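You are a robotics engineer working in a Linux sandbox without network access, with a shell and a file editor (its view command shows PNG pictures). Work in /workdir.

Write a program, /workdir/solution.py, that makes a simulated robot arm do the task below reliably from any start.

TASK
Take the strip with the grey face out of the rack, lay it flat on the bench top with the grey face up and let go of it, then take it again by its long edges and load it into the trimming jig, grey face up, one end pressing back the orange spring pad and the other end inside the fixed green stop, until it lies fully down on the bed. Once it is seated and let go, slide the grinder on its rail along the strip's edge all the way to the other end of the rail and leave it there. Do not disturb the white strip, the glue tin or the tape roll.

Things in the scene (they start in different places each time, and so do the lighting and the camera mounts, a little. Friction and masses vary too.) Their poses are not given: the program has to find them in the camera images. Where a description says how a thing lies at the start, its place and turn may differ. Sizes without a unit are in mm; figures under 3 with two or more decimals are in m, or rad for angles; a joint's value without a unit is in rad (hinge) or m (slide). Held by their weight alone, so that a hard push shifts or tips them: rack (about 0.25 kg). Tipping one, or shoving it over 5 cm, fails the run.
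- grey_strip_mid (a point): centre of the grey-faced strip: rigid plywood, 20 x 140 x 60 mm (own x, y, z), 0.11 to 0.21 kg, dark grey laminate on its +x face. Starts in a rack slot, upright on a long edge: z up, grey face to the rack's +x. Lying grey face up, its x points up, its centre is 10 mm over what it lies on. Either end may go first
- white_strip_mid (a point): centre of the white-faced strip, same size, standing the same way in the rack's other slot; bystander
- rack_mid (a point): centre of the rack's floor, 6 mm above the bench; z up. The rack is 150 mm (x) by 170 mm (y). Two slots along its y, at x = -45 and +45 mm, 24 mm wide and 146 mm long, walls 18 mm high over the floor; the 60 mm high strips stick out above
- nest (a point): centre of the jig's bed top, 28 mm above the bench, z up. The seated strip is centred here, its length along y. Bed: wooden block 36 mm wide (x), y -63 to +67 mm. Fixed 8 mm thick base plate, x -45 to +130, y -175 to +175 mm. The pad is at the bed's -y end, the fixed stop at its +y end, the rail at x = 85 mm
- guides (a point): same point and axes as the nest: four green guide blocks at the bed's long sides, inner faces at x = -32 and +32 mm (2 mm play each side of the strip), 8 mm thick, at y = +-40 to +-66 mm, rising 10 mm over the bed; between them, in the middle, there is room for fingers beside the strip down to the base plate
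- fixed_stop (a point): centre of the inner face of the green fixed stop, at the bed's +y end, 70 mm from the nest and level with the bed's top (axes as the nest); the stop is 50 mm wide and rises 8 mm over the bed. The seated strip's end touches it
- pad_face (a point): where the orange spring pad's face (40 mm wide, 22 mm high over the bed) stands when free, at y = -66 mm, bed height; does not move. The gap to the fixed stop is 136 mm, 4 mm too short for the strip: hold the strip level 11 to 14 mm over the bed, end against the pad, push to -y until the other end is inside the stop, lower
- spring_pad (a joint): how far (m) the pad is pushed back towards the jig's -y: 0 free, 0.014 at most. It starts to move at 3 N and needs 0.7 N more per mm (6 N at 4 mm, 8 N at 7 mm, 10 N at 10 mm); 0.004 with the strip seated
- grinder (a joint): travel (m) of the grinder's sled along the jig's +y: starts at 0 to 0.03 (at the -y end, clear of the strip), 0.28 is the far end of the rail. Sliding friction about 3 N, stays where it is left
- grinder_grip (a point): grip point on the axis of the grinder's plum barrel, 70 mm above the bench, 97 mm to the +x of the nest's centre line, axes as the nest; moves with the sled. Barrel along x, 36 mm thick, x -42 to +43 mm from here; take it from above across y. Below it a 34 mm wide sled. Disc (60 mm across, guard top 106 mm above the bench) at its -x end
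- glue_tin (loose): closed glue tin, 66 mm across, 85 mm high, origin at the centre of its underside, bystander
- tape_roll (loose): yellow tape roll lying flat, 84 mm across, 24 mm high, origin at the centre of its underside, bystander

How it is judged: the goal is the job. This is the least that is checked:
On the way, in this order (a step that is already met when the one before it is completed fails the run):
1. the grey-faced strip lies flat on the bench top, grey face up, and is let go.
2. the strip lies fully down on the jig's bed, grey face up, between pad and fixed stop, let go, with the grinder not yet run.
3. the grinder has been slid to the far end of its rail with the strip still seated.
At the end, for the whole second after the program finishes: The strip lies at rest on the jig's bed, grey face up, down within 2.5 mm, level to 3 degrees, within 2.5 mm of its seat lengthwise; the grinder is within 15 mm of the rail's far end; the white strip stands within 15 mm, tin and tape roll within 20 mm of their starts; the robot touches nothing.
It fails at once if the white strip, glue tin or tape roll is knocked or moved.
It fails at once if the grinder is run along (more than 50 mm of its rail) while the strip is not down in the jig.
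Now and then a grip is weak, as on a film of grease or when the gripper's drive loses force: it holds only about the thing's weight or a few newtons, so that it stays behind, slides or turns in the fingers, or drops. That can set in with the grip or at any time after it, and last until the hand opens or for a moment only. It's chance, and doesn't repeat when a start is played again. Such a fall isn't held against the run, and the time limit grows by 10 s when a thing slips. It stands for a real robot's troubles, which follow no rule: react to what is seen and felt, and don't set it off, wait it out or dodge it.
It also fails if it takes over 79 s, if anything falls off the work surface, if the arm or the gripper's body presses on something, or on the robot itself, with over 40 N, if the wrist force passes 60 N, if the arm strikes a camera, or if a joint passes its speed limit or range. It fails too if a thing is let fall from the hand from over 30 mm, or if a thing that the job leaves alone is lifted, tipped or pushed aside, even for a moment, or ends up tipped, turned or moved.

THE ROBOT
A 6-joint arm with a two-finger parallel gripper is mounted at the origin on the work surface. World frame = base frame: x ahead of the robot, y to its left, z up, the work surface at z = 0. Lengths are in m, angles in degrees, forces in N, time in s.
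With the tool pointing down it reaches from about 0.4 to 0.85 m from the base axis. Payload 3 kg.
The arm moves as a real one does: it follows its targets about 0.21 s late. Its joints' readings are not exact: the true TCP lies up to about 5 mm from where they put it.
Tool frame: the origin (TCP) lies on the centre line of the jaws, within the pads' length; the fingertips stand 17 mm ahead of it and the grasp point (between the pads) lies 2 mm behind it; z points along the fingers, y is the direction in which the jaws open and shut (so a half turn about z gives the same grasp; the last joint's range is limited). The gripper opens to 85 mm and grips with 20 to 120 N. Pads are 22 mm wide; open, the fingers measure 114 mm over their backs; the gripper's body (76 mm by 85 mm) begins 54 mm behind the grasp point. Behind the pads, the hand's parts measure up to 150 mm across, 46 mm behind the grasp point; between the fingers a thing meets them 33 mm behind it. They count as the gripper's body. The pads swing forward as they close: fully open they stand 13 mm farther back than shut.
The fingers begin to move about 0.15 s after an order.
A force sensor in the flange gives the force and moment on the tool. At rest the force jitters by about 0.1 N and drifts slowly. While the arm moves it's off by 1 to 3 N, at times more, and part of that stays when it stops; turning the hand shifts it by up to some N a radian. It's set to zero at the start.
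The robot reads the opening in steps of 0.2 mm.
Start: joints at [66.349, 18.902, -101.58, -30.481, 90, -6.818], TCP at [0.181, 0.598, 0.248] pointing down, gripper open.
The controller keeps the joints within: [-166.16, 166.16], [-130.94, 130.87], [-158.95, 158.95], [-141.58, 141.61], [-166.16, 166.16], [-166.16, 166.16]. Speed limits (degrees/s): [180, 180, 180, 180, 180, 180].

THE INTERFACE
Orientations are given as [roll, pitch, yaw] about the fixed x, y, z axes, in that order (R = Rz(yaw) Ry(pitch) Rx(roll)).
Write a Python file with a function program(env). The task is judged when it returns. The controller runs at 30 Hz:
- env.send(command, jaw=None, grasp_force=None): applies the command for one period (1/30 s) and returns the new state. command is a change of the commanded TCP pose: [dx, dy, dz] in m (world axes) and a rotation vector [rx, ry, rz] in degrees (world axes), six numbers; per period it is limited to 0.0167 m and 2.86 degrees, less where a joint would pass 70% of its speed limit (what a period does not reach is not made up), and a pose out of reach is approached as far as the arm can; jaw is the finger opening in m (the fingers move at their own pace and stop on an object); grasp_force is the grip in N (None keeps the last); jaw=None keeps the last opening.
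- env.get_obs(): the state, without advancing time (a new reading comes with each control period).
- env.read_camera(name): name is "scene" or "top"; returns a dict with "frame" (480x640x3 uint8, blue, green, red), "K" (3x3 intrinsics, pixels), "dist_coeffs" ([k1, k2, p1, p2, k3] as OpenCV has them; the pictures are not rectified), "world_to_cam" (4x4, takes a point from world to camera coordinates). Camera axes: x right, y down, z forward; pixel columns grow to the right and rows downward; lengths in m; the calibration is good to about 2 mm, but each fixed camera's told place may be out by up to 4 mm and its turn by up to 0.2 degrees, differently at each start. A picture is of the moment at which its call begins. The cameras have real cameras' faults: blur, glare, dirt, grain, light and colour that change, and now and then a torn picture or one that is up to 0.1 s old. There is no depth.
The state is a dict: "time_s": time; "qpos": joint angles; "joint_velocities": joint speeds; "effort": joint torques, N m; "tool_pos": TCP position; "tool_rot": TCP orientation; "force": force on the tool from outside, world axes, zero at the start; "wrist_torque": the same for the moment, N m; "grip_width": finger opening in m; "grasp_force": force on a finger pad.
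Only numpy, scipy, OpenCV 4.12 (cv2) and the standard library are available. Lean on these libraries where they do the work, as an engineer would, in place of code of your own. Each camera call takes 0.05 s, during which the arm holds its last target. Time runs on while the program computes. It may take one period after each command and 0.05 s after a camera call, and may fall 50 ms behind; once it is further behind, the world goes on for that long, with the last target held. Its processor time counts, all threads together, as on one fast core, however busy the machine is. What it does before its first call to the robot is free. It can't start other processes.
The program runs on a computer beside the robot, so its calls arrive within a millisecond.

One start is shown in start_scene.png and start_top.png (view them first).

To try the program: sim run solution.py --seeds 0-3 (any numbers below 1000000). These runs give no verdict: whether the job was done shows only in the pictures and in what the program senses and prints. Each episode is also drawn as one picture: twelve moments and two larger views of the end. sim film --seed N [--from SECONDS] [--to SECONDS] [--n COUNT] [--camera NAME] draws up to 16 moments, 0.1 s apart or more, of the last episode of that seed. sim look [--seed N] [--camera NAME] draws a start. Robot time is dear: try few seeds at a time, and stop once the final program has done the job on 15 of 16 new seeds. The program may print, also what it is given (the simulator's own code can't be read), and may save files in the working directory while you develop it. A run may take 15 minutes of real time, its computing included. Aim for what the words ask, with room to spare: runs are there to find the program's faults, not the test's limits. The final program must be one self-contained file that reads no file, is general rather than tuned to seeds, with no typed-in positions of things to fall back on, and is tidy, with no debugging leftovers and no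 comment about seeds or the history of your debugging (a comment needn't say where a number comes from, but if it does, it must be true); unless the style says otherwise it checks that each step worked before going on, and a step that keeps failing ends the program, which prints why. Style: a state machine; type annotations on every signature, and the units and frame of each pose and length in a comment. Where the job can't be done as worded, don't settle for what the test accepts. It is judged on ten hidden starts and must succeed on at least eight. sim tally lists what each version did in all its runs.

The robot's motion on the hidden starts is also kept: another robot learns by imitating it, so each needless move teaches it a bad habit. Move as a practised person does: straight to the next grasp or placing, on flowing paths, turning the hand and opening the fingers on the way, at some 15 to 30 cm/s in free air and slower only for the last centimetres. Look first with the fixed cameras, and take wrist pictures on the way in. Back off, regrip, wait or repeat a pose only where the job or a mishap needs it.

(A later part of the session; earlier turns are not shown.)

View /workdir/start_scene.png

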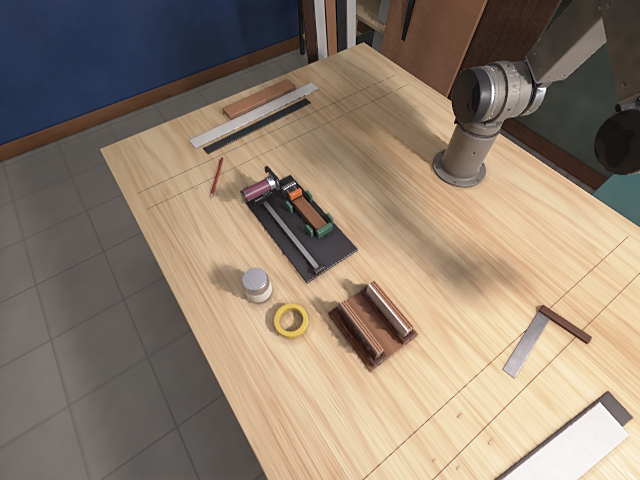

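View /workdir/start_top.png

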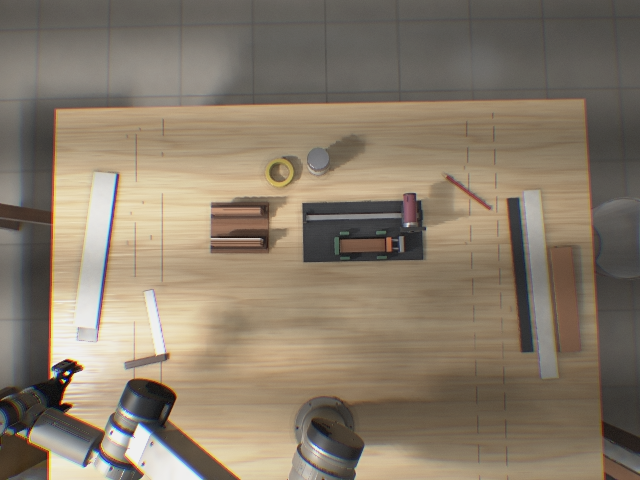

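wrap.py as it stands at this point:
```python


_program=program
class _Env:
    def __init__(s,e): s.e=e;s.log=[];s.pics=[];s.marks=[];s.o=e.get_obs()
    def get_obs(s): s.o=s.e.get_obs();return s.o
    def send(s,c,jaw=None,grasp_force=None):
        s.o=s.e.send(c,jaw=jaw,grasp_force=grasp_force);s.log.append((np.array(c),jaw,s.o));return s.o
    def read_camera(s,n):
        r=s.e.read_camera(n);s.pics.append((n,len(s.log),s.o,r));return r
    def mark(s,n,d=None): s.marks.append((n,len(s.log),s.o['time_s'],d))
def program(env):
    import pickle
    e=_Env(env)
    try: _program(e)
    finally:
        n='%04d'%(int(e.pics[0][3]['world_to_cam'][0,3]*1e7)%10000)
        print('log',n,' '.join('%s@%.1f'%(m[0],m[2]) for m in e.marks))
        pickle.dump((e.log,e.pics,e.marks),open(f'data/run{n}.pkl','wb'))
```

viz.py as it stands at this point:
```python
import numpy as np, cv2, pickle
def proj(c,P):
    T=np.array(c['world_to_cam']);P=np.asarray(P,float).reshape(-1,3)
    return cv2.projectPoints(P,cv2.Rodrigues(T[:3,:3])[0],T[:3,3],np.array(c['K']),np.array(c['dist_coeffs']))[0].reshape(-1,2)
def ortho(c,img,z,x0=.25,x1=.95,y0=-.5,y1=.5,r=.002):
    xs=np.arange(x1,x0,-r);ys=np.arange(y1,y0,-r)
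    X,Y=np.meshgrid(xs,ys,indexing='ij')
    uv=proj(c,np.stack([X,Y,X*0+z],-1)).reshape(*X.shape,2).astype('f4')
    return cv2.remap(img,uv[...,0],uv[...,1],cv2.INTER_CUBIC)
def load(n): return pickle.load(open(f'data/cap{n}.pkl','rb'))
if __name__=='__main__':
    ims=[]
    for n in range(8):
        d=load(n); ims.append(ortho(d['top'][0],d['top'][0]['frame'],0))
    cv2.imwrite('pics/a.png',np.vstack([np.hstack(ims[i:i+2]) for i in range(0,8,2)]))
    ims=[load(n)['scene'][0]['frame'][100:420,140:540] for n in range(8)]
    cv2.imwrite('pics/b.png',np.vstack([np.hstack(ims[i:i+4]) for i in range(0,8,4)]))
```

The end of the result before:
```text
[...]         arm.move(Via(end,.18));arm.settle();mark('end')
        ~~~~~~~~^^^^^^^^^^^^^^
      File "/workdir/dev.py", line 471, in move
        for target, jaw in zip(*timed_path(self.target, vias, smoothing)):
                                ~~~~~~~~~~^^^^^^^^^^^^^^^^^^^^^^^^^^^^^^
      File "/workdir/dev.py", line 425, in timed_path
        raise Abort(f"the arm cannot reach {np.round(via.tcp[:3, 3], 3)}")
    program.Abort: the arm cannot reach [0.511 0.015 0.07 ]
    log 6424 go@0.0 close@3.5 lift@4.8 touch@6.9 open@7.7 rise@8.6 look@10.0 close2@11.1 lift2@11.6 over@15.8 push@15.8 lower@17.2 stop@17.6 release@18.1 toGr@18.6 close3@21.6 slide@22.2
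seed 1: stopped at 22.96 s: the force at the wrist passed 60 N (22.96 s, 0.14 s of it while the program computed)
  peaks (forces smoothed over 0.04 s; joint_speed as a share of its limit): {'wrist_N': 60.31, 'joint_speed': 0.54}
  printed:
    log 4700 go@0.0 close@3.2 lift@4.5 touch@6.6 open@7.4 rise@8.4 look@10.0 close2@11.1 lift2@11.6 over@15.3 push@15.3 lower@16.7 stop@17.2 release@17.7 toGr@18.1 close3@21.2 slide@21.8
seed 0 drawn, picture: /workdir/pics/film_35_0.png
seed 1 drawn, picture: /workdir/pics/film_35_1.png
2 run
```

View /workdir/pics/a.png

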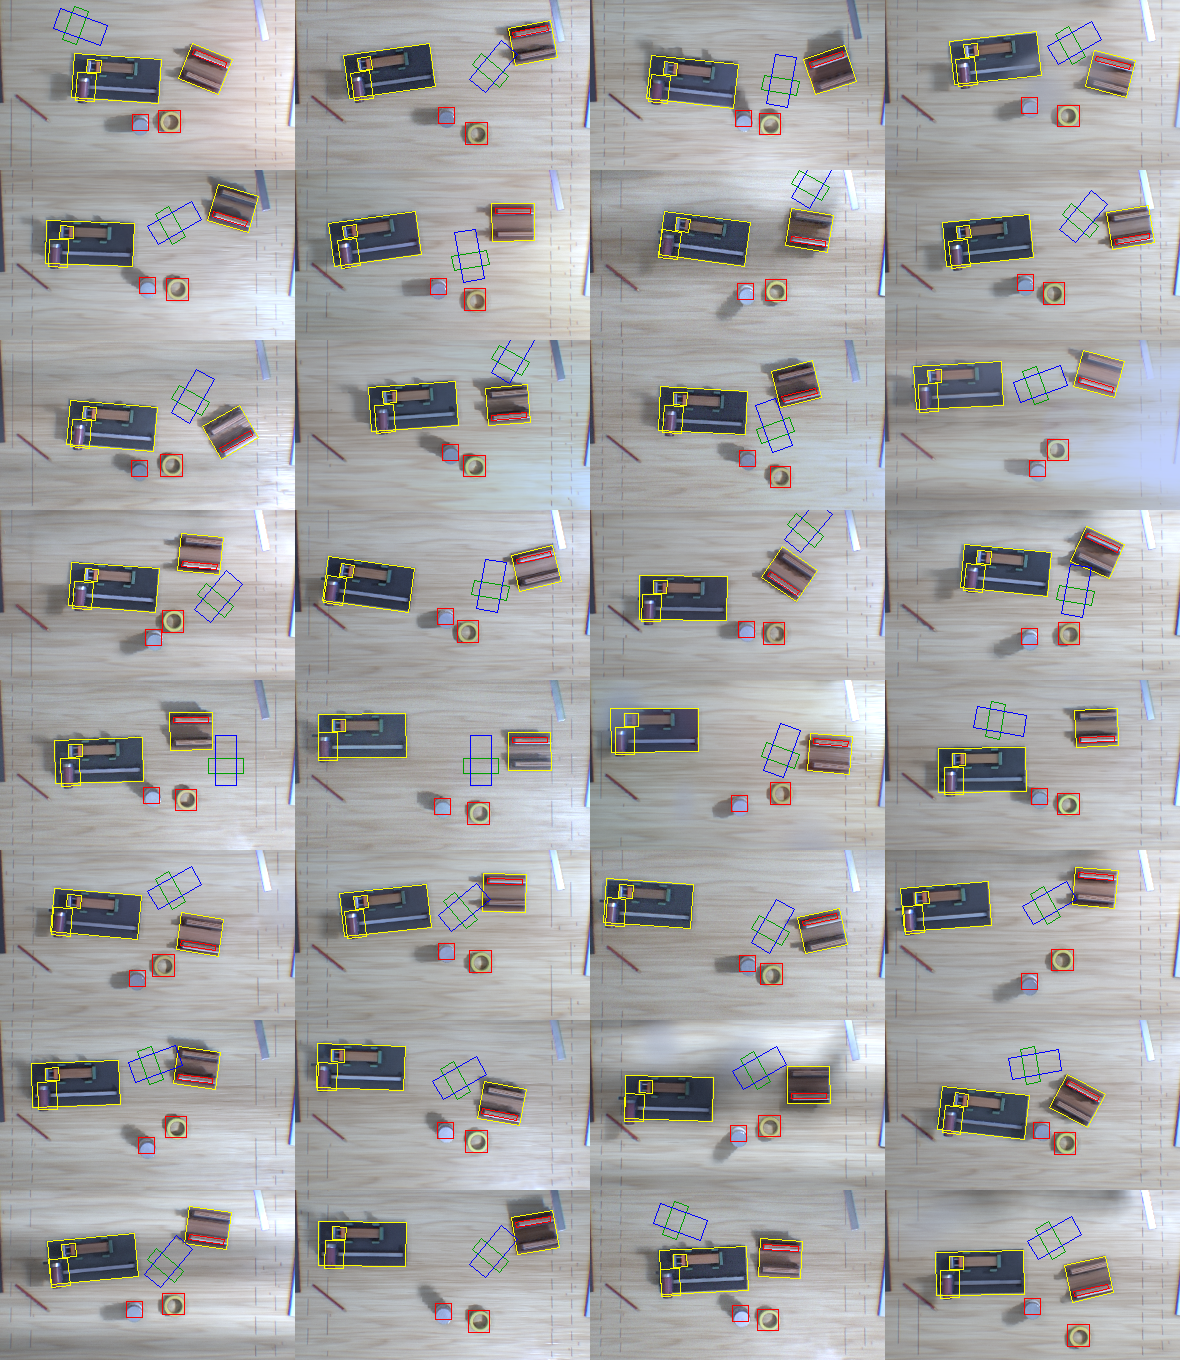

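```bash
cd /workdir; cat > show.py <<'E'
import sys,pickle,numpy as np,cv2
from viz import proj
np.set_printoptions(precision=1,suppress=True,linewidth=220,floatmode='fixed')
def table(n,a,b,k=1):
    log,pics,marks=pickle.load(open(f'data/run{n}.pkl','rb'))
    cmd=np.cumsum([l[0][:3] for l in log],0)+log[0][2]['tool_pos'];M={m[1]:m[0] for m in marks}
    for i,(c,j,o) in enumerate(log):
        if a<=o['time_s']<=b and (i%k==0 or i in M): print('%.2f'%o['time_s'],o['tool_pos']*1e3,(cmd[i]-o['tool_pos'])*1e3,o['force'],o['wrist_torque']*100,'%.1f %.0f'%(o['grip_width']*1e3,o['grasp_force']),M.get(i,''))
def sheet(ns,out='pics/a.png',S=3,h=60,cols=5):
    ims=[]
    for n in ns:
        log,pics,marks=pickle.load(open(f'data/run{n}.pkl','rb'))
        for name,i,o,r in pics[6:]:
            u=proj(r,o['tool_pos']*[1,1,0]+[0,0,.03])[0].astype(int);f=np.pad(r['frame'],((h,h),(h,h),(0,0)))
            im=cv2.resize(f[u[1]:u[1]+2*h,u[0]:u[0]+2*h],None,fx=S,fy=S,interpolation=cv2.INTER_CUBIC)
            cv2.putText(im,'%s %s %.1f'%(n,name,o['time_s']),(3,14),0,.5,(0,255,255));ims.append(im)
    ims+=[ims[0]*0]*(-len(ims)%cols)
    cv2.imwrite(out,np.vstack([np.hstack(ims[i:i+cols]) for i in range(0,len(ims),cols)]))
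if __name__=='__main__':
    if sys.argv[1]=='s': sheet(sys.argv[2:])
    else: table(sys.argv[1],float(sys.argv[2]),float(sys.argv[3]),int(sys.argv[4]))
E
python3 show.py s 6424 4700; python3 show.py 6424 3 5.3 2; python3 show.py 6424 6.7 9 2;  python3 show.py 6424 10.8 12 2; python3 show.py 6424 15.2 18.8 1;python3 show.py 4700 21 24 2
```

View /workdir/pics/a.png

```text
3.03 [575.1 328.3  83.9] [  1.5  -0.2 -19.6] [ 0.2 -0.4  0.9] [ 0.5  0.3 -0.2] 45.9 0 
3.10 [575.4 328.1  77.0] [  1.2  -0.1 -15.2] [-0.1  0.9  0.3] [1.2 2.3 0.7] 45.9 0 
3.17 [576.0 328.2  71.8] [  0.6  -0.1 -11.0] [-0.8  0.2 -0.6] [ 0.9  0.7 -0.4] 45.9 0 
3.23 [576.3 328.1  67.7] [ 0.3 -0.1 -7.0] [-0.2 -0.3 -0.4] [ 0.4  2.0 -0.3] 45.9 0 
3.30 [576.4 328.1  64.9] [ 0.2 -0.1 -4.2] [-0.6  0.1 -0.2] [0.7 1.9 0.4] 45.9 0 
3.37 [576.5 328.1  63.3] [ 0.1 -0.1 -2.6] [-0.9 -0.6  0.3] [-1.2  2.5  0.3] 45.9 0 
3.43 [576.6 328.1  62.4] [ 0.0 -0.1 -1.7] [-0.8  0.1  0.3] [0.4 2.8 0.7] 45.9 0 
3.50 [576.7 328.1  61.9] [-0.0 -0.1 -1.2] [-0.8  0.6  0.3] [ 1.7  4.3 -0.0] 45.9 0 close
3.57 [576.7 328.1  61.6] [-0.1 -0.1 -1.0] [-0.9  0.2  0.5] [0.9 4.3 0.0] 45.9 0 
3.63 [576.7 328.1  61.5] [-0.1 -0.1 -0.8] [-1.2  0.2 -0.2] [ 1.1  2.6 -0.0] 45.9 0 
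3.70 [576.8 328.1  61.4] [-0.2 -0.1 -0.8] [-1.0  0.4  0.2] [-0.0  3.4  0.3] 44.4 0 
3.77 [576.8 328.1  61.3] [-0.1 -0.1 -0.7] [-0.9  0.3  0.1] [ 0.4  2.4 -0.7] 42.4 0 
3.83 [576.8 328.1  61.3] [-0.1 -0.1 -0.6] [-1.0  0.1  0.3] [1.2 2.5 0.1] 40.4 0 
3.90 [576.8 328.1  61.3] [-0.1 -0.1 -0.6] [-0.8 -0.1 -0.0] [-0.2  3.7  0.4] 38.4 0 
3.97 [576.8 328.1  61.3] [-0.2 -0.1 -0.6] [-0.9  0.2  0.0] [ 0.8  2.8 -0.5] 36.4 0 
4.03 [576.8 328.1  61.3] [-0.1 -0.1 -0.6] [-1.1  0.4  0.3] [0.8 3.5 0.0] 34.4 0 
4.10 [576.8 328.1  61.3] [-0.1 -0.1 -0.6] [-1.0 -0.0  0.2] [-0.7  3.1  0.4] 32.4 0 
4.17 [576.7 328.3  61.3] [-0.0 -0.3 -0.6] [-1.0  0.2  0.2] [1.0 2.8 0.2] 30.4 0 
4.23 [576.7 328.3  61.3] [-0.1 -0.3 -0.6] [ 0.0 -0.1  1.1] [-0.6 -1.2 -0.1] 28.4 0 
4.30 [576.7 328.3  61.3] [-0.1 -0.3 -0.6] [-0.2  0.0  0.7] [-1.6 -1.0 -0.1] 26.4 0 
4.37 [576.8 328.3  61.4] [-0.1 -0.3 -0.7] [ 1.8 -0.6  2.1] [-12.9 -45.7  -1.5] 24.4 1 
4.43 [576.9 328.4  61.5] [-0.3 -0.4 -0.8] [0.9 0.1 1.2] [ -4.1 -27.4  -1.0] 22.4 1 
4.50 [577.0 328.4  61.6] [-0.4 -0.4 -0.9] [ 2.1 -0.5  2.2] [ -7.4 -37.2  -1.0] 20.4 1 
4.57 [577.1 328.5  61.7] [-0.4 -0.5 -1.0] [-1.2 -0.6  6.1] [-10.8  30.9  -0.8] 19.2 48 
4.63 [577.1 328.5  61.7] [-0.5 -0.4 -1.0] [-1.5 -0.9  8.6] [-22.3  33.3   0.4] 19.2 49 
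4.70 [577.1 328.5  61.7] [-0.5 -0.4 -1.0] [-1.8 -1.0  8.6] [-23.6  31.8  -1.0] 19.2 49 
4.77 [577.1 328.5  61.7] [-0.5 -0.5 -1.0] [-1.8 -1.3  8.4] [-25.6  31.8  -0.9] 19.2 49 
4.80 [577.1 328.5  61.7] [-0.5 -0.5 -1.0] [-1.4 -1.1  8.4] [-24.4  31.7  -1.1] 19.2 49 lift
4.83 [577.1 328.5  61.7] [-0.5 -0.4 -0.7] [-1.7 -1.4  8.6] [-24.7  31.8  -0.7] 19.2 49 
4.90 [577.1 328.5  61.7] [-0.4 -0.5  1.1] [-1.5 -1.1  8.4] [-25.3  31.3  -0.8] 19.2 49 
4.97 [577.1 328.5  61.7] [-0.5 -0.4  5.8] [-1.5 -1.2  8.7] [-24.5  31.4  -1.3] 19.2 49 
5.03 [577.1 328.5  61.7] [-0.5 -0.5 13.3] [-1.7 -1.3  8.5] [-25.2  31.9  -0.5] 19.2 49 
5.10 [577.0 328.5  62.8] [-0.5 -0.5 21.1] [-1.0  0.1 -3.7] [ 0.2 -1.5  0.0] 19.0 49 
5.17 [576.5 328.3  67.2] [-1.2 -1.5 25.1] [-0.1 -1.8 -4.3] [ -8.9 -26.7   0.1] 19.0 49 
5.23 [576.6 328.3  74.7] [-5.5 -6.0 23.5] [-0.2 -0.6 -3.4] [ 0.8  1.9 -0.3] 19.0 49 
5.30 [577.6 328.7  84.9] [-14.8 -15.1  16.1] [ 1.8  0.3 -2.4] [  3.9 -12.0   0.1] 19.0 49 
6.70 [428.1 169.7  61.8] [-2.5  0.4 -3.5] [ 6.6 -3.7 -2.2] [35.9  8.4  0.5] 19.0 49 
6.77 [427.3 170.0  60.7] [-1.7  0.2 -2.3] [ 5.7 -4.1 -2.6] [34.5  8.4  0.7] 19.0 49 
6.83 [426.8 170.2  60.0] [-1.2  0.0 -1.6] [ 5.5 -3.8 -2.2] [34.3  8.0  0.6] 19.0 49 
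6.90 [426.4 170.3  59.6] [-0.8 -0.1 -1.2] [ 5.5 -4.0 -1.6] [35.2  7.7  1.0] 19.0 49 
6.93 [426.3 170.4  59.4] [-0.7 -0.2 -1.2] [ 5.9 -3.6 -1.9] [34.7  7.8  1.7] 19.0 49 touch
6.97 [426.2 170.4  59.3] [-0.6 -0.2 -1.4] [ 5.5 -4.0 -2.2] [33.9  8.2  0.9] 19.0 49 
7.03 [426.0 170.5  59.1] [-0.4 -0.3 -1.9] [ 6.0 -4.4 -2.3] [33.6  7.9  1.0] 19.0 49 
7.10 [425.9 170.5  58.8] [-0.3 -0.3 -2.4] [ 5.8 -3.5 -2.0] [35.3  8.4  1.4] 19.0 49 
7.17 [425.8 170.4  58.2] [-0.1 -0.3 -2.6] [ 5.9 -3.5 -1.5] [34.7  6.3  0.9] 19.0 49 
7.23 [425.6 170.4  57.5] [ 0.1 -0.2 -2.6] [ 6.2 -3.3 -2.3] [36.0  6.8  1.2] 19.0 49 
7.30 [425.4 170.3  56.8] [ 0.3 -0.1 -2.6] [ 6.2 -4.0 -2.4] [33.7  7.6  1.1] 19.0 49 
7.37 [425.2 170.2  55.9] [ 0.5  0.0 -2.6] [ 6.0 -3.8 -2.3] [34.1  8.0  1.0] 19.0 49 
7.43 [424.9 170.1  55.1] [ 0.7  0.1 -2.5] [ 6.1 -4.0 -2.3] [33.1  5.9  0.9] 19.0 49 
7.50 [424.7 169.9  54.2] [ 0.9  0.3 -2.4] [ 6.2 -4.1 -2.0] [35.0  6.1  1.4] 19.0 49 
7.57 [424.5 169.8  53.3] [ 1.2  0.4 -2.3] [ 6.3 -3.6 -2.1] [34.3  4.5  1.3] 19.0 49 
7.63 [424.4 169.6  52.7] [ 1.3  0.5 -2.4] [ 4.3 -3.3  3.2] [  9.7 -10.0  -6.0] 19.0 50 
7.70 [424.4 169.5  52.3] [-0.0  0.1  0.2] [ 1.4 -2.7 11.2] [-40.8 -20.5 -24.9] 19.0 51 open
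7.77 [424.5 169.5  52.3] [-0.1  0.1  0.2] [ 3.6 -3.1  9.7] [-47.3 -51.0 -13.8] 19.0 51 
7.83 [424.5 169.5  52.3] [-0.1  0.1  0.2] [ 3.5 -3.2 10.2] [-47.7 -51.5 -13.4] 19.0 51 
7.90 [424.5 169.5  52.3] [-0.1  0.1  0.2] [ 3.6 -3.1  9.8] [-47.3 -51.5 -14.3] 19.0 51 
7.97 [424.5 169.5  52.3] [-0.6  0.9 -0.5] [ 3.7 -3.3  9.9] [-48.5 -52.5 -13.8] 19.0 51 
8.03 [424.5 169.5  52.3] [-1.5  2.4 -1.9] [ 4.5 -4.0  8.7] [-43.2 -57.9  -9.2] 19.0 51 
8.10 [424.3 170.0  52.3] [-2.1  3.4 -3.5] [ 6.4 -3.3 -0.1] [18.0 -3.1  0.7] 21.4 0 
8.17 [423.8 171.0  52.2] [-2.5  3.8 -5.2] [ 6.2 -3.7  0.9] [14.4 -8.8  4.3] 27.4 0 
8.23 [422.8 172.1  51.0] [-2.2  4.1 -5.9] [ 6.0 -4.2  0.4] [17.3 -3.3  1.7] 33.6 0 
8.30 [421.3 173.0  49.1] [-1.5  4.4 -6.1] [ 6.6 -4.1 -0.6] [24.9 -3.8  4.5] 39.7 0 
8.37 [420.0 174.0  46.8] [-0.8  4.5 -6.0] [ 5.7 -4.8 -1.2] [23.4  0.3  0.7] 45.9 0 
8.43 [419.4 175.3  44.6] [-0.8  4.2 -6.4] [ 5.2 -4.5 -1.0] [23.2  3.1  0.1] 52.1 0 
8.50 [419.2 176.8  42.9] [-1.1  3.7 -7.3] [ 6.2 -3.6 -1.0] [25.5  2.7  1.2] 58.4 0 
8.57 [418.8 178.1  40.8] [-1.2  3.3 -8.2] [ 6.1 -3.9 -1.3] [25.8  2.8  0.8] 64.6 0 
8.63 [418.4 179.2  38.4] [-1.2  2.9 -8.9] [ 5.8 -4.7 -1.8] [26.1  3.9  0.1] 70.8 0 
8.67 [418.2 179.7  37.2] [-1.1  2.4 -7.7] [ 5.5 -4.4 -1.5] [26.2  3.5  0.5] 73.8 0 rise
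8.70 [418.0 180.2  35.8] [-0.9  2.0 -6.3] [ 5.7 -4.2  0.1] [16.7 -2.1  1.4] 77.0 0 
8.77 [417.7 181.0  33.6] [-1.0  1.9 -4.1] [ 6.5 -3.9 -0.6] [16.6 -1.3  1.4] 83.2 0 
8.83 [417.4 181.6  32.0] [-1.6  2.9 -2.4] [ 5.7 -4.0 -0.5] [16.1 -2.3  1.6] 85.0 0 
8.90 [417.1 182.3  31.2] [-2.3  4.0 -1.0] [ 5.6 -4.3 -0.8] [15.9 -1.7  0.2] 85.0 0 
8.97 [416.7 183.3  31.0] [-2.3  3.9  0.6] [ 5.3 -5.0  0.5] [13.2 -2.4  1.0] 85.0 0 
10.80 [417.6 179.6  25.9] [ 2.3  0.4 -8.1] [ 4.9 -4.2  0.2] [-12.2 -19.0  -3.6] 85.0 0 
10.87 [418.3 179.8  22.9] [ 1.7  0.2 -5.1] [ 5.0 -3.7  0.1] [-11.7 -18.2  -4.6] 85.0 0 
10.93 [418.7 179.9  20.7] [ 1.3  0.1 -3.0] [ 5.6 -3.9 -0.6] [-11.5 -18.3  -4.1] 85.0 0 
11.00 [419.1 180.0  19.5] [ 0.9  0.0 -1.8] [ 5.9 -3.4 -0.6] [-12.3 -20.1  -4.2] 85.0 0 
11.07 [419.3 180.0  18.8] [ 0.6 -0.1 -1.1] [ 5.6 -3.3 -0.2] [-12.9 -19.1  -4.8] 85.0 0 
11.10 [419.5 180.1  18.7] [ 0.5 -0.1 -1.0] [ 5.4 -4.1 -0.1] [-13.1 -18.5  -3.5] 85.0 0 close2
11.13 [419.5 180.1  18.5] [ 0.4 -0.1 -0.8] [ 5.4 -4.1 -0.1] [-12.5 -18.2  -4.3] 85.0 0 
11.20 [419.7 180.1  18.4] [ 0.3 -0.1 -0.7] [ 5.2 -3.5 -0.1] [-12.8 -17.8  -3.1] 85.0 0 
11.27 [419.8 180.2  18.3] [ 0.2 -0.2 -0.6] [ 5.0 -3.5 -0.1] [-14.0 -16.3  -3.5] 79.5 0 
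11.33 [419.9 180.2  18.3] [ 0.1 -0.2 -0.6] [ 4.9 -3.7 -0.2] [-13.1 -16.7  -4.0] 70.5 0 
11.40 [420.0 180.1  18.3] [-0.0 -0.1 -0.6] [  7.6 -12.2   5.6] [-159.2  -83.3   -0.6] 61.0 3 
11.47 [420.6 180.5  19.0] [-0.6 -0.5 -1.3] [ 5.6 -3.6  6.5] [ 1.3 -4.7 -2.3] 58.1 85 
11.53 [420.6 180.5  19.0] [-0.6 -0.5 -1.3] [ 6.1 -3.8  7.9] [  3.1 -17.8  -3.0] 58.1 85 
11.65 [420.6 180.5  19.0] [-0.6 -0.5 -1.2] [ 6.3 -3.4  7.6] [  4.4 -18.3  -2.1] 58.1 85 lift2
11.72 [420.6 180.5  19.0] [-0.6 -0.5 -0.3] [ 6.2 -3.6  7.3] [  3.6 -17.6  -2.5] 58.1 85 
11.78 [420.6 180.5  19.0] [-0.6 -0.5  3.1] [ 6.8 -3.6  7.4] [  3.1 -17.6  -3.5] 58.1 85 
11.85 [420.6 180.5  19.0] [-0.6 -0.5  9.6] [ 6.3 -3.7  7.4] [  3.6 -19.9  -2.2] 58.1 85 
11.92 [420.9 180.6  20.5] [-0.9 -0.6 17.1] [ 6.3 -3.8 -2.5] [-14.1 -20.2  -4.6] 58.1 86 
11.98 [421.7 180.8  24.8] [-1.7 -0.8 22.7] [ 5.6 -4.0 -3.2] [-14.6 -15.5  -4.4] 58.1 86 
15.22 [ 431.4 -115.0   84.5] [ -4.1   1.2 -19.0] [  0.4 -17.7  -2.0] [-61.6  -0.0 -16.8] 58.1 86 
15.25 [ 431.4 -115.0   81.9] [ -4.1   1.2 -18.3] [  0.4 -17.3  -1.8] [-62.1  -1.0 -16.9] 58.1 86 
15.28 [ 431.4 -115.0   79.2] [ -4.1   1.2 -17.2] [  0.5 -17.5  -2.0] [-63.1  -1.4 -17.8] 58.1 86 
15.32 [ 431.4 -115.0   76.7] [ -4.1   1.2 -15.8] [ -0.2 -17.9  -2.1] [-61.8  -0.0 -17.2] 58.1 86 
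15.35 [ 431.4 -115.0   74.3] [ -4.1   1.2 -14.1] [  0.4 -18.3  -2.5] [-62.2   0.0 -17.3] 58.1 86 
15.38 [ 431.4 -115.0   72.1] [ -4.0   1.2 -12.2] [ -0.1 -18.5  -2.0] [-62.0   1.8 -17.6] 58.1 86 
15.42 [ 431.3 -114.9   70.1] [ -4.0   1.2 -10.4] [ -0.3 -18.2  -1.3] [-62.0  -1.4 -16.4] 58.1 86 
15.45 [ 431.0 -114.8   68.3] [-3.7  1.1 -8.6] [  0.7 -17.1  -1.5] [-61.4  -1.5 -16.5] 58.1 86 
15.48 [ 430.6 -114.6   66.6] [-3.2  0.9 -6.9] [ -0.5 -17.7  -1.4] [-61.6   0.7 -17.2] 58.1 86 
15.52 [ 430.2 -114.4   65.3] [-2.8  0.7 -5.6] [ -0.5 -18.3  -1.9] [-62.6   0.6 -16.7] 58.1 86 
15.55 [ 429.7 -114.2   64.1] [-2.4  0.5 -4.4] [  0.1 -18.6  -2.6] [-62.2   0.6 -16.4] 58.1 86 
15.58 [ 429.4 -114.1   63.3] [-2.1  0.3 -3.6] [  0.6 -18.3  -2.1] [-62.2  -1.7 -16.7] 58.1 86 
15.62 [ 429.1 -113.9   62.6] [-1.8  0.2 -2.9] [  1.3 -18.0  -1.4] [-62.4  -2.7 -16.4] 58.1 86 
15.65 [ 428.9 -113.8   62.1] [-1.5  0.1 -2.4] [  1.2 -18.3  -2.2] [-62.0  -2.5 -16.1] 58.1 86 
15.68 [ 428.7 -113.8   61.7] [-1.3  0.0 -2.0] [  1.3 -17.6  -2.0] [-61.2  -3.0 -15.5] 58.1 86 
15.72 [ 428.5 -113.7   61.4] [-1.1 -0.1 -1.7] [  1.0 -17.4  -1.6] [-60.7  -2.4 -16.5] 58.1 86 
15.75 [ 428.4 -113.6   61.2] [-1.0 -0.1 -1.5] [  1.0 -17.8  -2.1] [-61.6  -2.5 -15.9] 58.1 86 
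15.78 [ 428.2 -113.5   61.0] [-0.9 -0.2 -1.3] [  0.9 -17.4  -2.0] [-60.1  -1.6 -16.3] 58.1 86 
15.82 [ 428.1 -113.5   60.9] [-0.8 -0.2 -1.1] [  0.4 -17.7  -1.8] [-61.8  -1.9 -17.1] 58.1 86 
15.95 [ 427.8 -113.4   60.5] [-0.4 -1.0 -0.8] [  0.4 -17.2  -1.9] [-61.5  -1.9 -16.6] 58.1 86 push
15.98 [ 427.8 -113.4   60.5] [-0.3 -1.6 -0.8] [  0.4 -17.1  -2.0] [-60.4  -0.4 -16.4] 58.1 86 
16.02 [ 427.8 -113.3   60.5] [-0.3 -2.2 -0.7] [  0.2 -17.4  -1.9] [-60.4  -0.9 -16.2] 58.1 86 
16.05 [ 427.8 -113.3   60.4] [-0.2 -2.8 -0.7] [  0.1 -17.3  -2.0] [-60.1  -1.6 -16.6] 58.1 86 
16.08 [ 427.7 -113.6   60.4] [-0.0 -3.2 -0.7] [  0.6 -17.6  -2.0] [-60.0  -2.0 -15.8] 58.1 86 
16.12 [ 427.6 -113.9   60.4] [ 0.1 -3.4 -0.6] [  0.4 -17.3  -1.9] [-60.0  -0.3 -15.8] 58.1 86 
16.15 [ 427.5 -114.3   60.3] [ 0.3 -3.7 -0.6] [  0.3 -17.5  -2.3] [-61.0  -0.4 -16.1] 58.1 86 
16.18 [ 427.4 -114.6   60.3] [ 0.5 -3.9 -0.6] [  0.2 -17.8  -1.9] [-62.2  -1.0 -15.9] 58.1 86 
16.22 [ 427.2 -115.1   60.3] [ 0.7 -4.0 -0.6] [  0.2 -17.6  -1.8] [-60.9  -1.1 -17.2] 58.1 86 
16.25 [ 427.1 -115.5   60.3] [ 0.9 -4.2 -0.5] [  0.4 -17.8  -1.8] [-61.5  -1.7 -16.5] 58.1 86 
16.28 [ 427.0 -115.9   60.2] [ 1.1 -4.4 -0.5] [ -0.1 -17.5  -2.2] [-61.0  -0.5 -16.7] 58.1 86 
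16.32 [ 426.8 -116.4   60.2] [ 1.3 -4.5 -0.5] [ -0.1 -17.4  -1.9] [-60.6  -0.4 -16.5] 58.1 86 
16.35 [ 426.7 -116.9   60.2] [ 1.5 -4.6 -0.5] [ -0.2 -17.7  -1.7] [-61.8   0.9 -16.6] 58.1 86 
16.38 [ 426.5 -117.4   60.2] [ 1.7 -4.7 -0.4] [ -0.4 -17.7  -1.9] [-60.3  -0.8 -16.0] 58.1 86 
16.42 [ 426.4 -117.8   60.1] [ 1.9 -4.9 -0.4] [ -1.2 -17.7  -2.5] [-56.3  10.7 -15.9] 58.1 86 
16.45 [ 426.8 -118.5   60.3] [ 1.6 -4.7 -0.6] [ -0.2 -17.6  -2.4] [-61.2  -0.5 -16.4] 58.1 86 
16.48 [ 427.1 -119.3   60.5] [ 1.3 -4.6 -0.7] [  0.8 -17.5  -2.2] [-60.6  -2.6 -16.2] 58.1 86 
16.52 [ 427.3 -119.9   60.4] [ 1.2 -4.6 -0.6] [  0.1 -16.9  -1.9] [-61.3  -1.6 -15.9] 58.1 86 
16.55 [ 427.4 -120.7   60.3] [ 1.1 -4.4 -0.6] [ -0.0 -16.8  -2.3] [-59.9  -1.4 -15.6] 58.1 86 
16.58 [ 427.5 -121.5   60.3] [ 1.1 -4.2 -0.6] [ -0.0 -17.4  -2.3] [-61.6   0.4 -16.2] 58.1 86 
16.62 [ 427.8 -122.1   60.3] [ 0.9 -4.1 -0.6] [ -0.1 -17.5  -2.2] [-60.2   0.0 -16.0] 58.1 86 
16.65 [ 427.9 -122.8   60.3] [ 0.8 -4.1 -0.6] [ -0.1 -17.1  -2.1] [-58.7  -0.0 -15.1] 58.1 86 
16.68 [ 428.1 -123.4   60.3] [ 0.7 -4.1 -0.6] [ -0.6 -17.0  -2.4] [-60.9  -0.3 -15.2] 58.1 86 
16.72 [ 428.2 -124.0   60.3] [ 0.7 -4.0 -0.6] [ -0.3 -16.5  -2.3] [-59.7   1.0 -15.7] 58.1 86 
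16.75 [ 428.3 -124.7   60.3] [ 0.6 -4.0 -0.6] [ -0.4 -16.9  -2.2] [-59.8  -0.1 -15.9] 58.1 86 
16.78 [ 428.4 -125.2   60.3] [ 0.6 -4.1 -0.6] [ -0.8 -14.2  -1.8] [ -3.1  13.1 -22.3] 58.1 86 
16.82 [ 428.5 -125.7   60.3] [ 0.6 -4.1 -0.5] [ -0.3 -13.6  -1.4] [  1.0  13.4 -23.7] 58.1 86 
16.85 [ 428.5 -126.3   60.2] [ 0.6 -4.1 -0.5] [ -0.9 -13.2  -0.9] [  8.4  19.7 -26.7] 58.1 86 
16.88 [ 428.6 -126.8   60.2] [ 0.6 -4.0 -0.5] [ -0.5 -13.4  -0.9] [ 14.4  22.6 -27.9] 58.1 86 
16.92 [ 428.7 -127.4   60.2] [ 0.5 -3.9 -0.5] [ -1.2 -12.9  -1.2] [ 20.9  26.9 -29.4] 58.1 86 
16.95 [ 428.8 -128.0   60.2] [ 0.5 -3.7 -0.4] [ -1.4 -12.9  -1.3] [ 27.5  31.8 -30.6] 58.1 86 
16.98 [ 428.8 -128.6   60.2] [ 0.5 -3.6 -0.4] [ -1.2 -12.1  -0.7] [ 33.4  34.3 -32.8] 58.1 86 
17.02 [ 428.9 -129.1   60.1] [ 0.5 -3.4 -0.4] [ -1.7 -11.7  -0.8] [ 40.4  35.1 -33.5] 58.1 86 
17.05 [ 428.9 -129.5   60.1] [ 0.4 -3.2 -0.4] [ -1.5 -11.5  -0.4] [ 48.1  35.1 -33.4] 58.1 86 
17.08 [ 429.0 -130.0   60.1] [ 0.4 -3.0 -0.4] [ -1.6 -11.0   0.1] [ 52.6  36.2 -33.6] 58.1 86 
17.12 [ 429.0 -130.4   60.1] [ 0.4 -2.8 -0.4] [ -1.7 -10.5  -0.0] [ 56.5  35.9 -33.4] 58.1 86 
17.15 [ 429.1 -130.8   60.1] [ 0.4 -2.6 -0.4] [ -2.3 -10.5  -0.3] [ 61.1  38.3 -33.4] 58.1 86 
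17.18 [ 429.1 -131.2   60.1] [ 0.4 -2.4 -0.4] [ -2.1 -10.1  -0.5] [ 66.4  38.9 -34.3] 58.1 86 
17.27 [ 429.2 -131.9   60.1] [ 0.3 -1.7 -0.5] [-1.9 -9.8 -0.5] [ 73.6  39.0 -35.6] 58.1 86 lower
17.30 [ 429.2 -132.1   60.1] [ 0.3 -1.5 -0.8] [-2.2 -9.9 -0.4] [ 76.0  38.5 -35.5] 58.1 86 
17.33 [ 429.2 -132.3   60.1] [ 0.2 -1.3 -1.1] [-2.1 -9.6 -0.4] [ 77.4  40.5 -35.9] 58.1 86 
17.37 [ 429.2 -132.4   60.0] [ 0.2 -1.2 -1.5] [-1.5 -9.6 -0.5] [ 80.6  28.7 -32.0] 58.1 86 
17.40 [ 429.2 -132.5   59.9] [ 0.2 -1.1 -1.7] [-1.3 -9.6 -0.2] [ 82.1  19.4 -29.1] 58.1 86 
17.43 [ 429.2 -132.5   59.6] [ 0.3 -1.1 -1.9] [-0.6 -9.7 -0.7] [ 82.9  10.4 -25.6] 58.1 86 
17.47 [ 429.0 -132.5   59.2] [ 0.4 -1.1 -1.9] [ -0.2 -10.1  -0.5] [ 81.6   6.5 -24.6] 58.1 86 
17.50 [ 428.9 -132.4   58.7] [ 0.6 -1.2 -1.8] [-0.3 -9.9 -0.5] [ 80.8   4.0 -23.8] 58.1 86 
17.53 [ 428.6 -132.3   58.2] [ 0.8 -1.2 -1.6] [ 0.1 -9.6 -1.6] [ 78.6   3.0 -23.4] 58.1 86 
17.57 [ 428.4 -132.2   57.5] [ 1.1 -1.3 -1.4] [-0.2 -8.9 -1.7] [ 78.5   1.5 -22.3] 58.1 86 
17.60 [ 428.1 -132.1   56.9] [ 1.4 -1.5 -1.1] [ 0.2 -9.6 -0.2] [ 73.9  -3.5 -17.0] 58.1 86 
17.63 [ 428.2 -132.2   56.6] [ 1.2 -1.4 -1.3] [-7.3 -6.0 23.5] [129.2 220.5 -38.4] 58.1 89 
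17.67 [ 428.4 -132.3   56.6] [ 1.1 -1.3 -1.2] [-11.2  -6.2  30.1] [134.0 302.2 -44.7] 58.1 90 stop
17.70 [ 428.6 -132.4   56.6] [ 0.8 -1.2 -1.2] [-12.7  -5.1  36.1] [149.6 354.0 -45.0] 58.1 90 
17.73 [ 428.8 -132.5   56.5] [ 0.6 -1.1 -1.1] [-13.7  -4.2  40.6] [162.1 388.7 -45.0] 58.1 91 
17.77 [ 429.0 -132.6   56.5] [ 0.4 -1.0 -1.1] [-14.8  -3.9  44.5] [173.0 418.2 -45.9] 58.1 91 
17.80 [ 429.2 -132.7   56.5] [ 0.3 -0.9 -1.1] [-15.0  -3.0  47.6] [180.4 437.7 -45.4] 58.1 92 
17.83 [ 429.3 -132.7   56.4] [ 0.2 -0.8 -1.1] [-15.7  -2.8  49.3] [186.3 452.4 -45.9] 58.1 92 
17.87 [ 429.4 -132.8   56.4] [ 0.1 -0.8 -1.0] [-15.8  -3.0  50.9] [190.4 463.5 -44.9] 58.1 92 
17.90 [ 429.4 -132.8   56.4] [ 0.0 -0.8 -1.0] [-16.1  -2.5  51.9] [193.3 469.8 -44.5] 58.1 92 
17.93 [ 429.5 -132.8   56.4] [-0.0 -0.8 -1.0] [-16.6  -2.2  53.5] [200.7 487.3 -43.5] 58.1 92 
17.97 [ 429.5 -132.8   56.4] [-0.0 -0.7 -1.0] [-17.6  -2.1  54.4] [209.0 505.1 -43.3] 58.1 92 
18.00 [ 429.5 -132.8   56.3] [-0.1 -0.7 -1.0] [-18.0  -1.3  55.7] [215.9 521.8 -42.6] 58.1 92 
18.03 [ 429.6 -132.9   56.4] [-0.1 -0.7 -1.0] [-12.4  -4.5  51.7] [166.1 403.5 -43.2] 58.1 92 
18.07 [ 429.6 -132.9   56.4] [-0.1 -0.7 -1.0] [-9.7 -5.8 48.3] [136.0 334.9 -44.5] 58.1 92 
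18.10 [ 429.6 -132.9   56.4] [-0.2 -0.7 -1.0] [-9.0 -6.5 48.0] [133.8 326.9 -44.2] 58.1 92 
18.13 [ 429.6 -132.9   56.4] [-0.2 -0.7 -1.0] [-9.2 -6.2 48.6] [133.7 328.4 -44.5] 58.1 92 
18.22 [ 429.6 -132.9   56.4] [-0.2 -0.7 -1.0] [-9.4 -6.2 48.9] [136.4 335.4 -45.4] 58.1 92 release
18.25 [ 429.6 -132.9   56.4] [-0.2 -0.7 -1.0] [-9.7 -6.2 49.2] [138.0 337.5 -45.7] 58.1 92 
18.28 [ 429.6 -132.9   56.4] [-0.2 -0.7 -1.0] [-9.4 -6.0 48.8] [138.2 339.9 -45.4] 58.1 92 
18.32 [ 429.6 -132.9   56.4] [-0.2 -0.7 -1.0] [-9.7 -6.3 49.2] [137.8 340.5 -45.8] 58.1 92 
18.35 [ 429.5 -132.8   56.1] [-0.0 -0.8 -0.8] [ 0.7 -9.6  7.1] [ 93.5  25.4 -11.9] 59.6 25 
18.38 [ 429.2 -132.9   55.7] [ 0.3 -0.7 -0.3] [ -0.2 -16.7   0.3] [-57.5   5.1 -17.0] 64.0 0 
18.42 [ 429.0 -133.0   55.4] [ 0.4 -0.6 -0.0] [ -0.6 -17.4  -0.2] [-60.7   2.8 -16.2] 68.6 0 
18.45 [ 428.9 -133.1   55.2] [ 0.5 -0.5  0.1] [ -0.2 -17.8   0.3] [-61.7  -1.3 -16.1] 73.3 0 
18.48 [ 428.9 -133.1   55.1] [ 0.6 -0.5  0.2] [  0.1 -17.9   0.3] [-61.7  -1.5 -15.8] 75.7 0 
18.52 [ 428.8 -133.1   55.1] [ 0.6 -0.4  0.3] [  0.2 -17.8   0.5] [-60.9  -1.6 -16.5] 76.0 0 
18.55 [ 428.8 -133.2   55.0] [ 0.6 -0.4  0.3] [  0.3 -17.5   0.6] [-61.6  -1.2 -16.5] 76.0 0 
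18.58 [ 428.8 -133.2   55.0] [ 0.7 -0.4  0.3] [  0.2 -17.8   0.6] [-61.5  -1.2 -17.2] 76.0 0 
18.62 [ 428.8 -133.2   55.0] [ 0.7 -0.4  0.4] [ -0.0 -17.7   0.7] [-61.0  -2.4 -16.0] 76.0 0 toGr
18.65 [ 428.8 -133.2   55.0] [ 0.7 -0.4  0.8] [  0.3 -17.4   0.2] [-61.6  -2.1 -15.6] 76.0 0 
18.68 [ 428.8 -133.2   55.0] [ 0.7 -0.4  1.7] [  0.0 -17.5   0.6] [-61.2  -1.6 -16.3] 76.0 0 
18.72 [ 428.8 -133.2   55.0] [ 0.7 -0.4  3.3] [  0.1 -17.6   0.6] [-61.0  -1.2 -16.0] 76.0 0 
18.75 [ 428.8 -133.2   55.0] [ 0.7 -0.4  6.0] [  0.2 -17.6   0.3] [-61.7  -0.5 -17.0] 76.0 0 
18.78 [ 428.8 -133.2   55.0] [ 0.7 -0.4  9.8] [  0.1 -17.4   0.5] [-61.7  -1.6 -15.7] 76.0 0 
21.02 [ 607.3 -284.9   73.5] [-1.5  0.7 -3.5] [-7.4  0.6  0.4] [ 0.0  3.4 -4.4] 60.0 0 
21.09 [ 606.8 -284.6   72.3] [-1.0  0.3 -2.3] [-7.5  0.1  0.2] [-0.7  3.7 -3.6] 60.0 0 
21.16 [ 606.6 -284.4   71.7] [-0.8  0.2 -1.7] [-7.3  0.3  0.0] [-0.9  3.6 -4.5] 60.0 0 
21.23 [ 606.4 -284.3   71.3] [-0.6  0.1 -1.3] [-7.4  0.1 -0.2] [-1.1  4.2 -3.6] 60.0 0 
21.36 [ 606.1 -284.2   70.9] [-0.4 -0.1 -0.9] [-7.4  0.6 -0.0] [-1.7  4.1 -4.0] 60.0 0 close3
21.39 [ 606.1 -284.2   70.9] [-0.3 -0.1 -0.9] [-7.6  0.4  0.4] [-0.5  3.9 -3.3] 60.0 0 
21.46 [ 606.0 -284.1   70.8] [-0.3 -0.1 -0.8] [-7.7  0.7  0.6] [-1.0  4.4 -3.4] 60.0 0 
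21.52 [ 606.0 -284.1   70.7] [-0.2 -0.2 -0.7] [-7.4  0.5  0.4] [-1.0  3.4 -3.6] 54.1 0 
21.59 [ 605.7 -285.1   71.0] [ 0.1  0.8 -1.0] [-7.3 -5.7  4.8] [-117.2    4.6   -6.2] 44.4 3 
21.66 [ 605.7 -285.1   71.0] [ 0.1  0.8 -1.0] [-16.1   5.8  17.9] [ 73.9 155.8 -28.5] 35.4 29 
21.73 [ 605.7 -285.2   71.0] [ 0.1  0.9 -1.0] [-13.2   2.5  14.9] [ 35.3  98.6 -28.7] 35.4 29 
21.79 [ 605.7 -285.2   71.0] [ 0.1  0.9 -1.0] [-12.8   3.3  14.5] [ 35.9 102.1 -28.2] 35.4 29 
21.86 [ 605.7 -285.2   71.0] [ 0.1  1.0 -1.0] [-13.2   3.3  14.9] [ 35.9 101.7 -28.1] 35.4 29 slide
21.93 [ 605.7 -285.2   71.0] [ 0.2  2.1 -1.0] [-13.1   2.7  14.4] [ 35.7 102.2 -27.2] 35.4 29 
21.99 [ 605.7 -285.2   71.0] [ 0.7  6.2 -1.0] [-13.0   2.9  14.8] [ 35.2 102.8 -28.8] 35.4 29 
22.06 [ 605.6 -285.2   71.0] [ 1.6 14.0 -1.0] [-8.3  0.1 13.9] [-12.5  19.7 -12.0] 35.4 28 
22.12 [ 605.6 -284.9   71.0] [ 2.8 24.5 -1.1] [ 8.4 -6.6  9.4] [-117.8 -277.9   11.4] 35.4 28 
22.19 [ 606.1 -281.9   70.8] [ 3.6 33.3 -0.8] [-13.2  -3.6  41.0] [-61.0 107.7  30.9] 35.4 30 
22.26 [ 606.8 -275.6   70.8] [ 4.2 38.9 -0.8] [-11.2  -3.8  41.4] [-64.8  90.7  43.7] 35.4 30 
22.32 [ 607.8 -266.6   70.8] [ 4.4 41.7 -0.8] [-13.5  -3.9  41.5] [-72.2 117.6  39.2] 35.4 30 
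22.39 [ 609.0 -256.3   70.7] [ 4.5 43.3 -0.8] [-15.5  -3.3  43.1] [-68.3 146.7  37.6] 35.4 31 
22.46 [ 610.3 -245.3   70.7] [ 4.6 44.3 -0.7] [-17.7  -3.8  45.3] [-56.9 204.5  37.3] 35.4 31 
22.52 [ 611.6 -233.9   70.6] [ 4.5 44.7 -0.7] [-20.2  -3.5  46.3] [-63.4 224.5  30.3] 35.4 31 
22.59 [ 613.0 -222.3   70.6] [ 4.5 45.0 -0.6] [-21.1  -1.8  48.2] [-62.5 262.1  25.7] 35.4 31 
22.66 [ 614.3 -210.6   70.6] [ 4.4 45.2 -0.6] [-23.8  -3.6  49.3] [-61.8 298.9  22.2] 35.4 31 
22.73 [ 615.7 -198.8   70.6] [ 4.3 45.3 -0.6] [-25.5  -3.6  50.5] [-59.7 335.5  20.0] 35.4 31 
22.79 [ 617.1 -187.0   70.5] [ 4.3 45.4 -0.6] [-28.8  -1.8  51.4] [-58.1 375.0  16.3] 35.4 31 
22.86 [ 618.4 -175.2   70.5] [ 4.2 45.4 -0.5] [-29.6  -0.9  54.0] [-56.8 415.4  13.1] 35.4 32 
22.93 [ 619.8 -163.3   70.5] [ 4.1 45.4 -0.5] [-32.7  -1.0  55.3] [-53.9 458.6   8.9] 35.4 32
```

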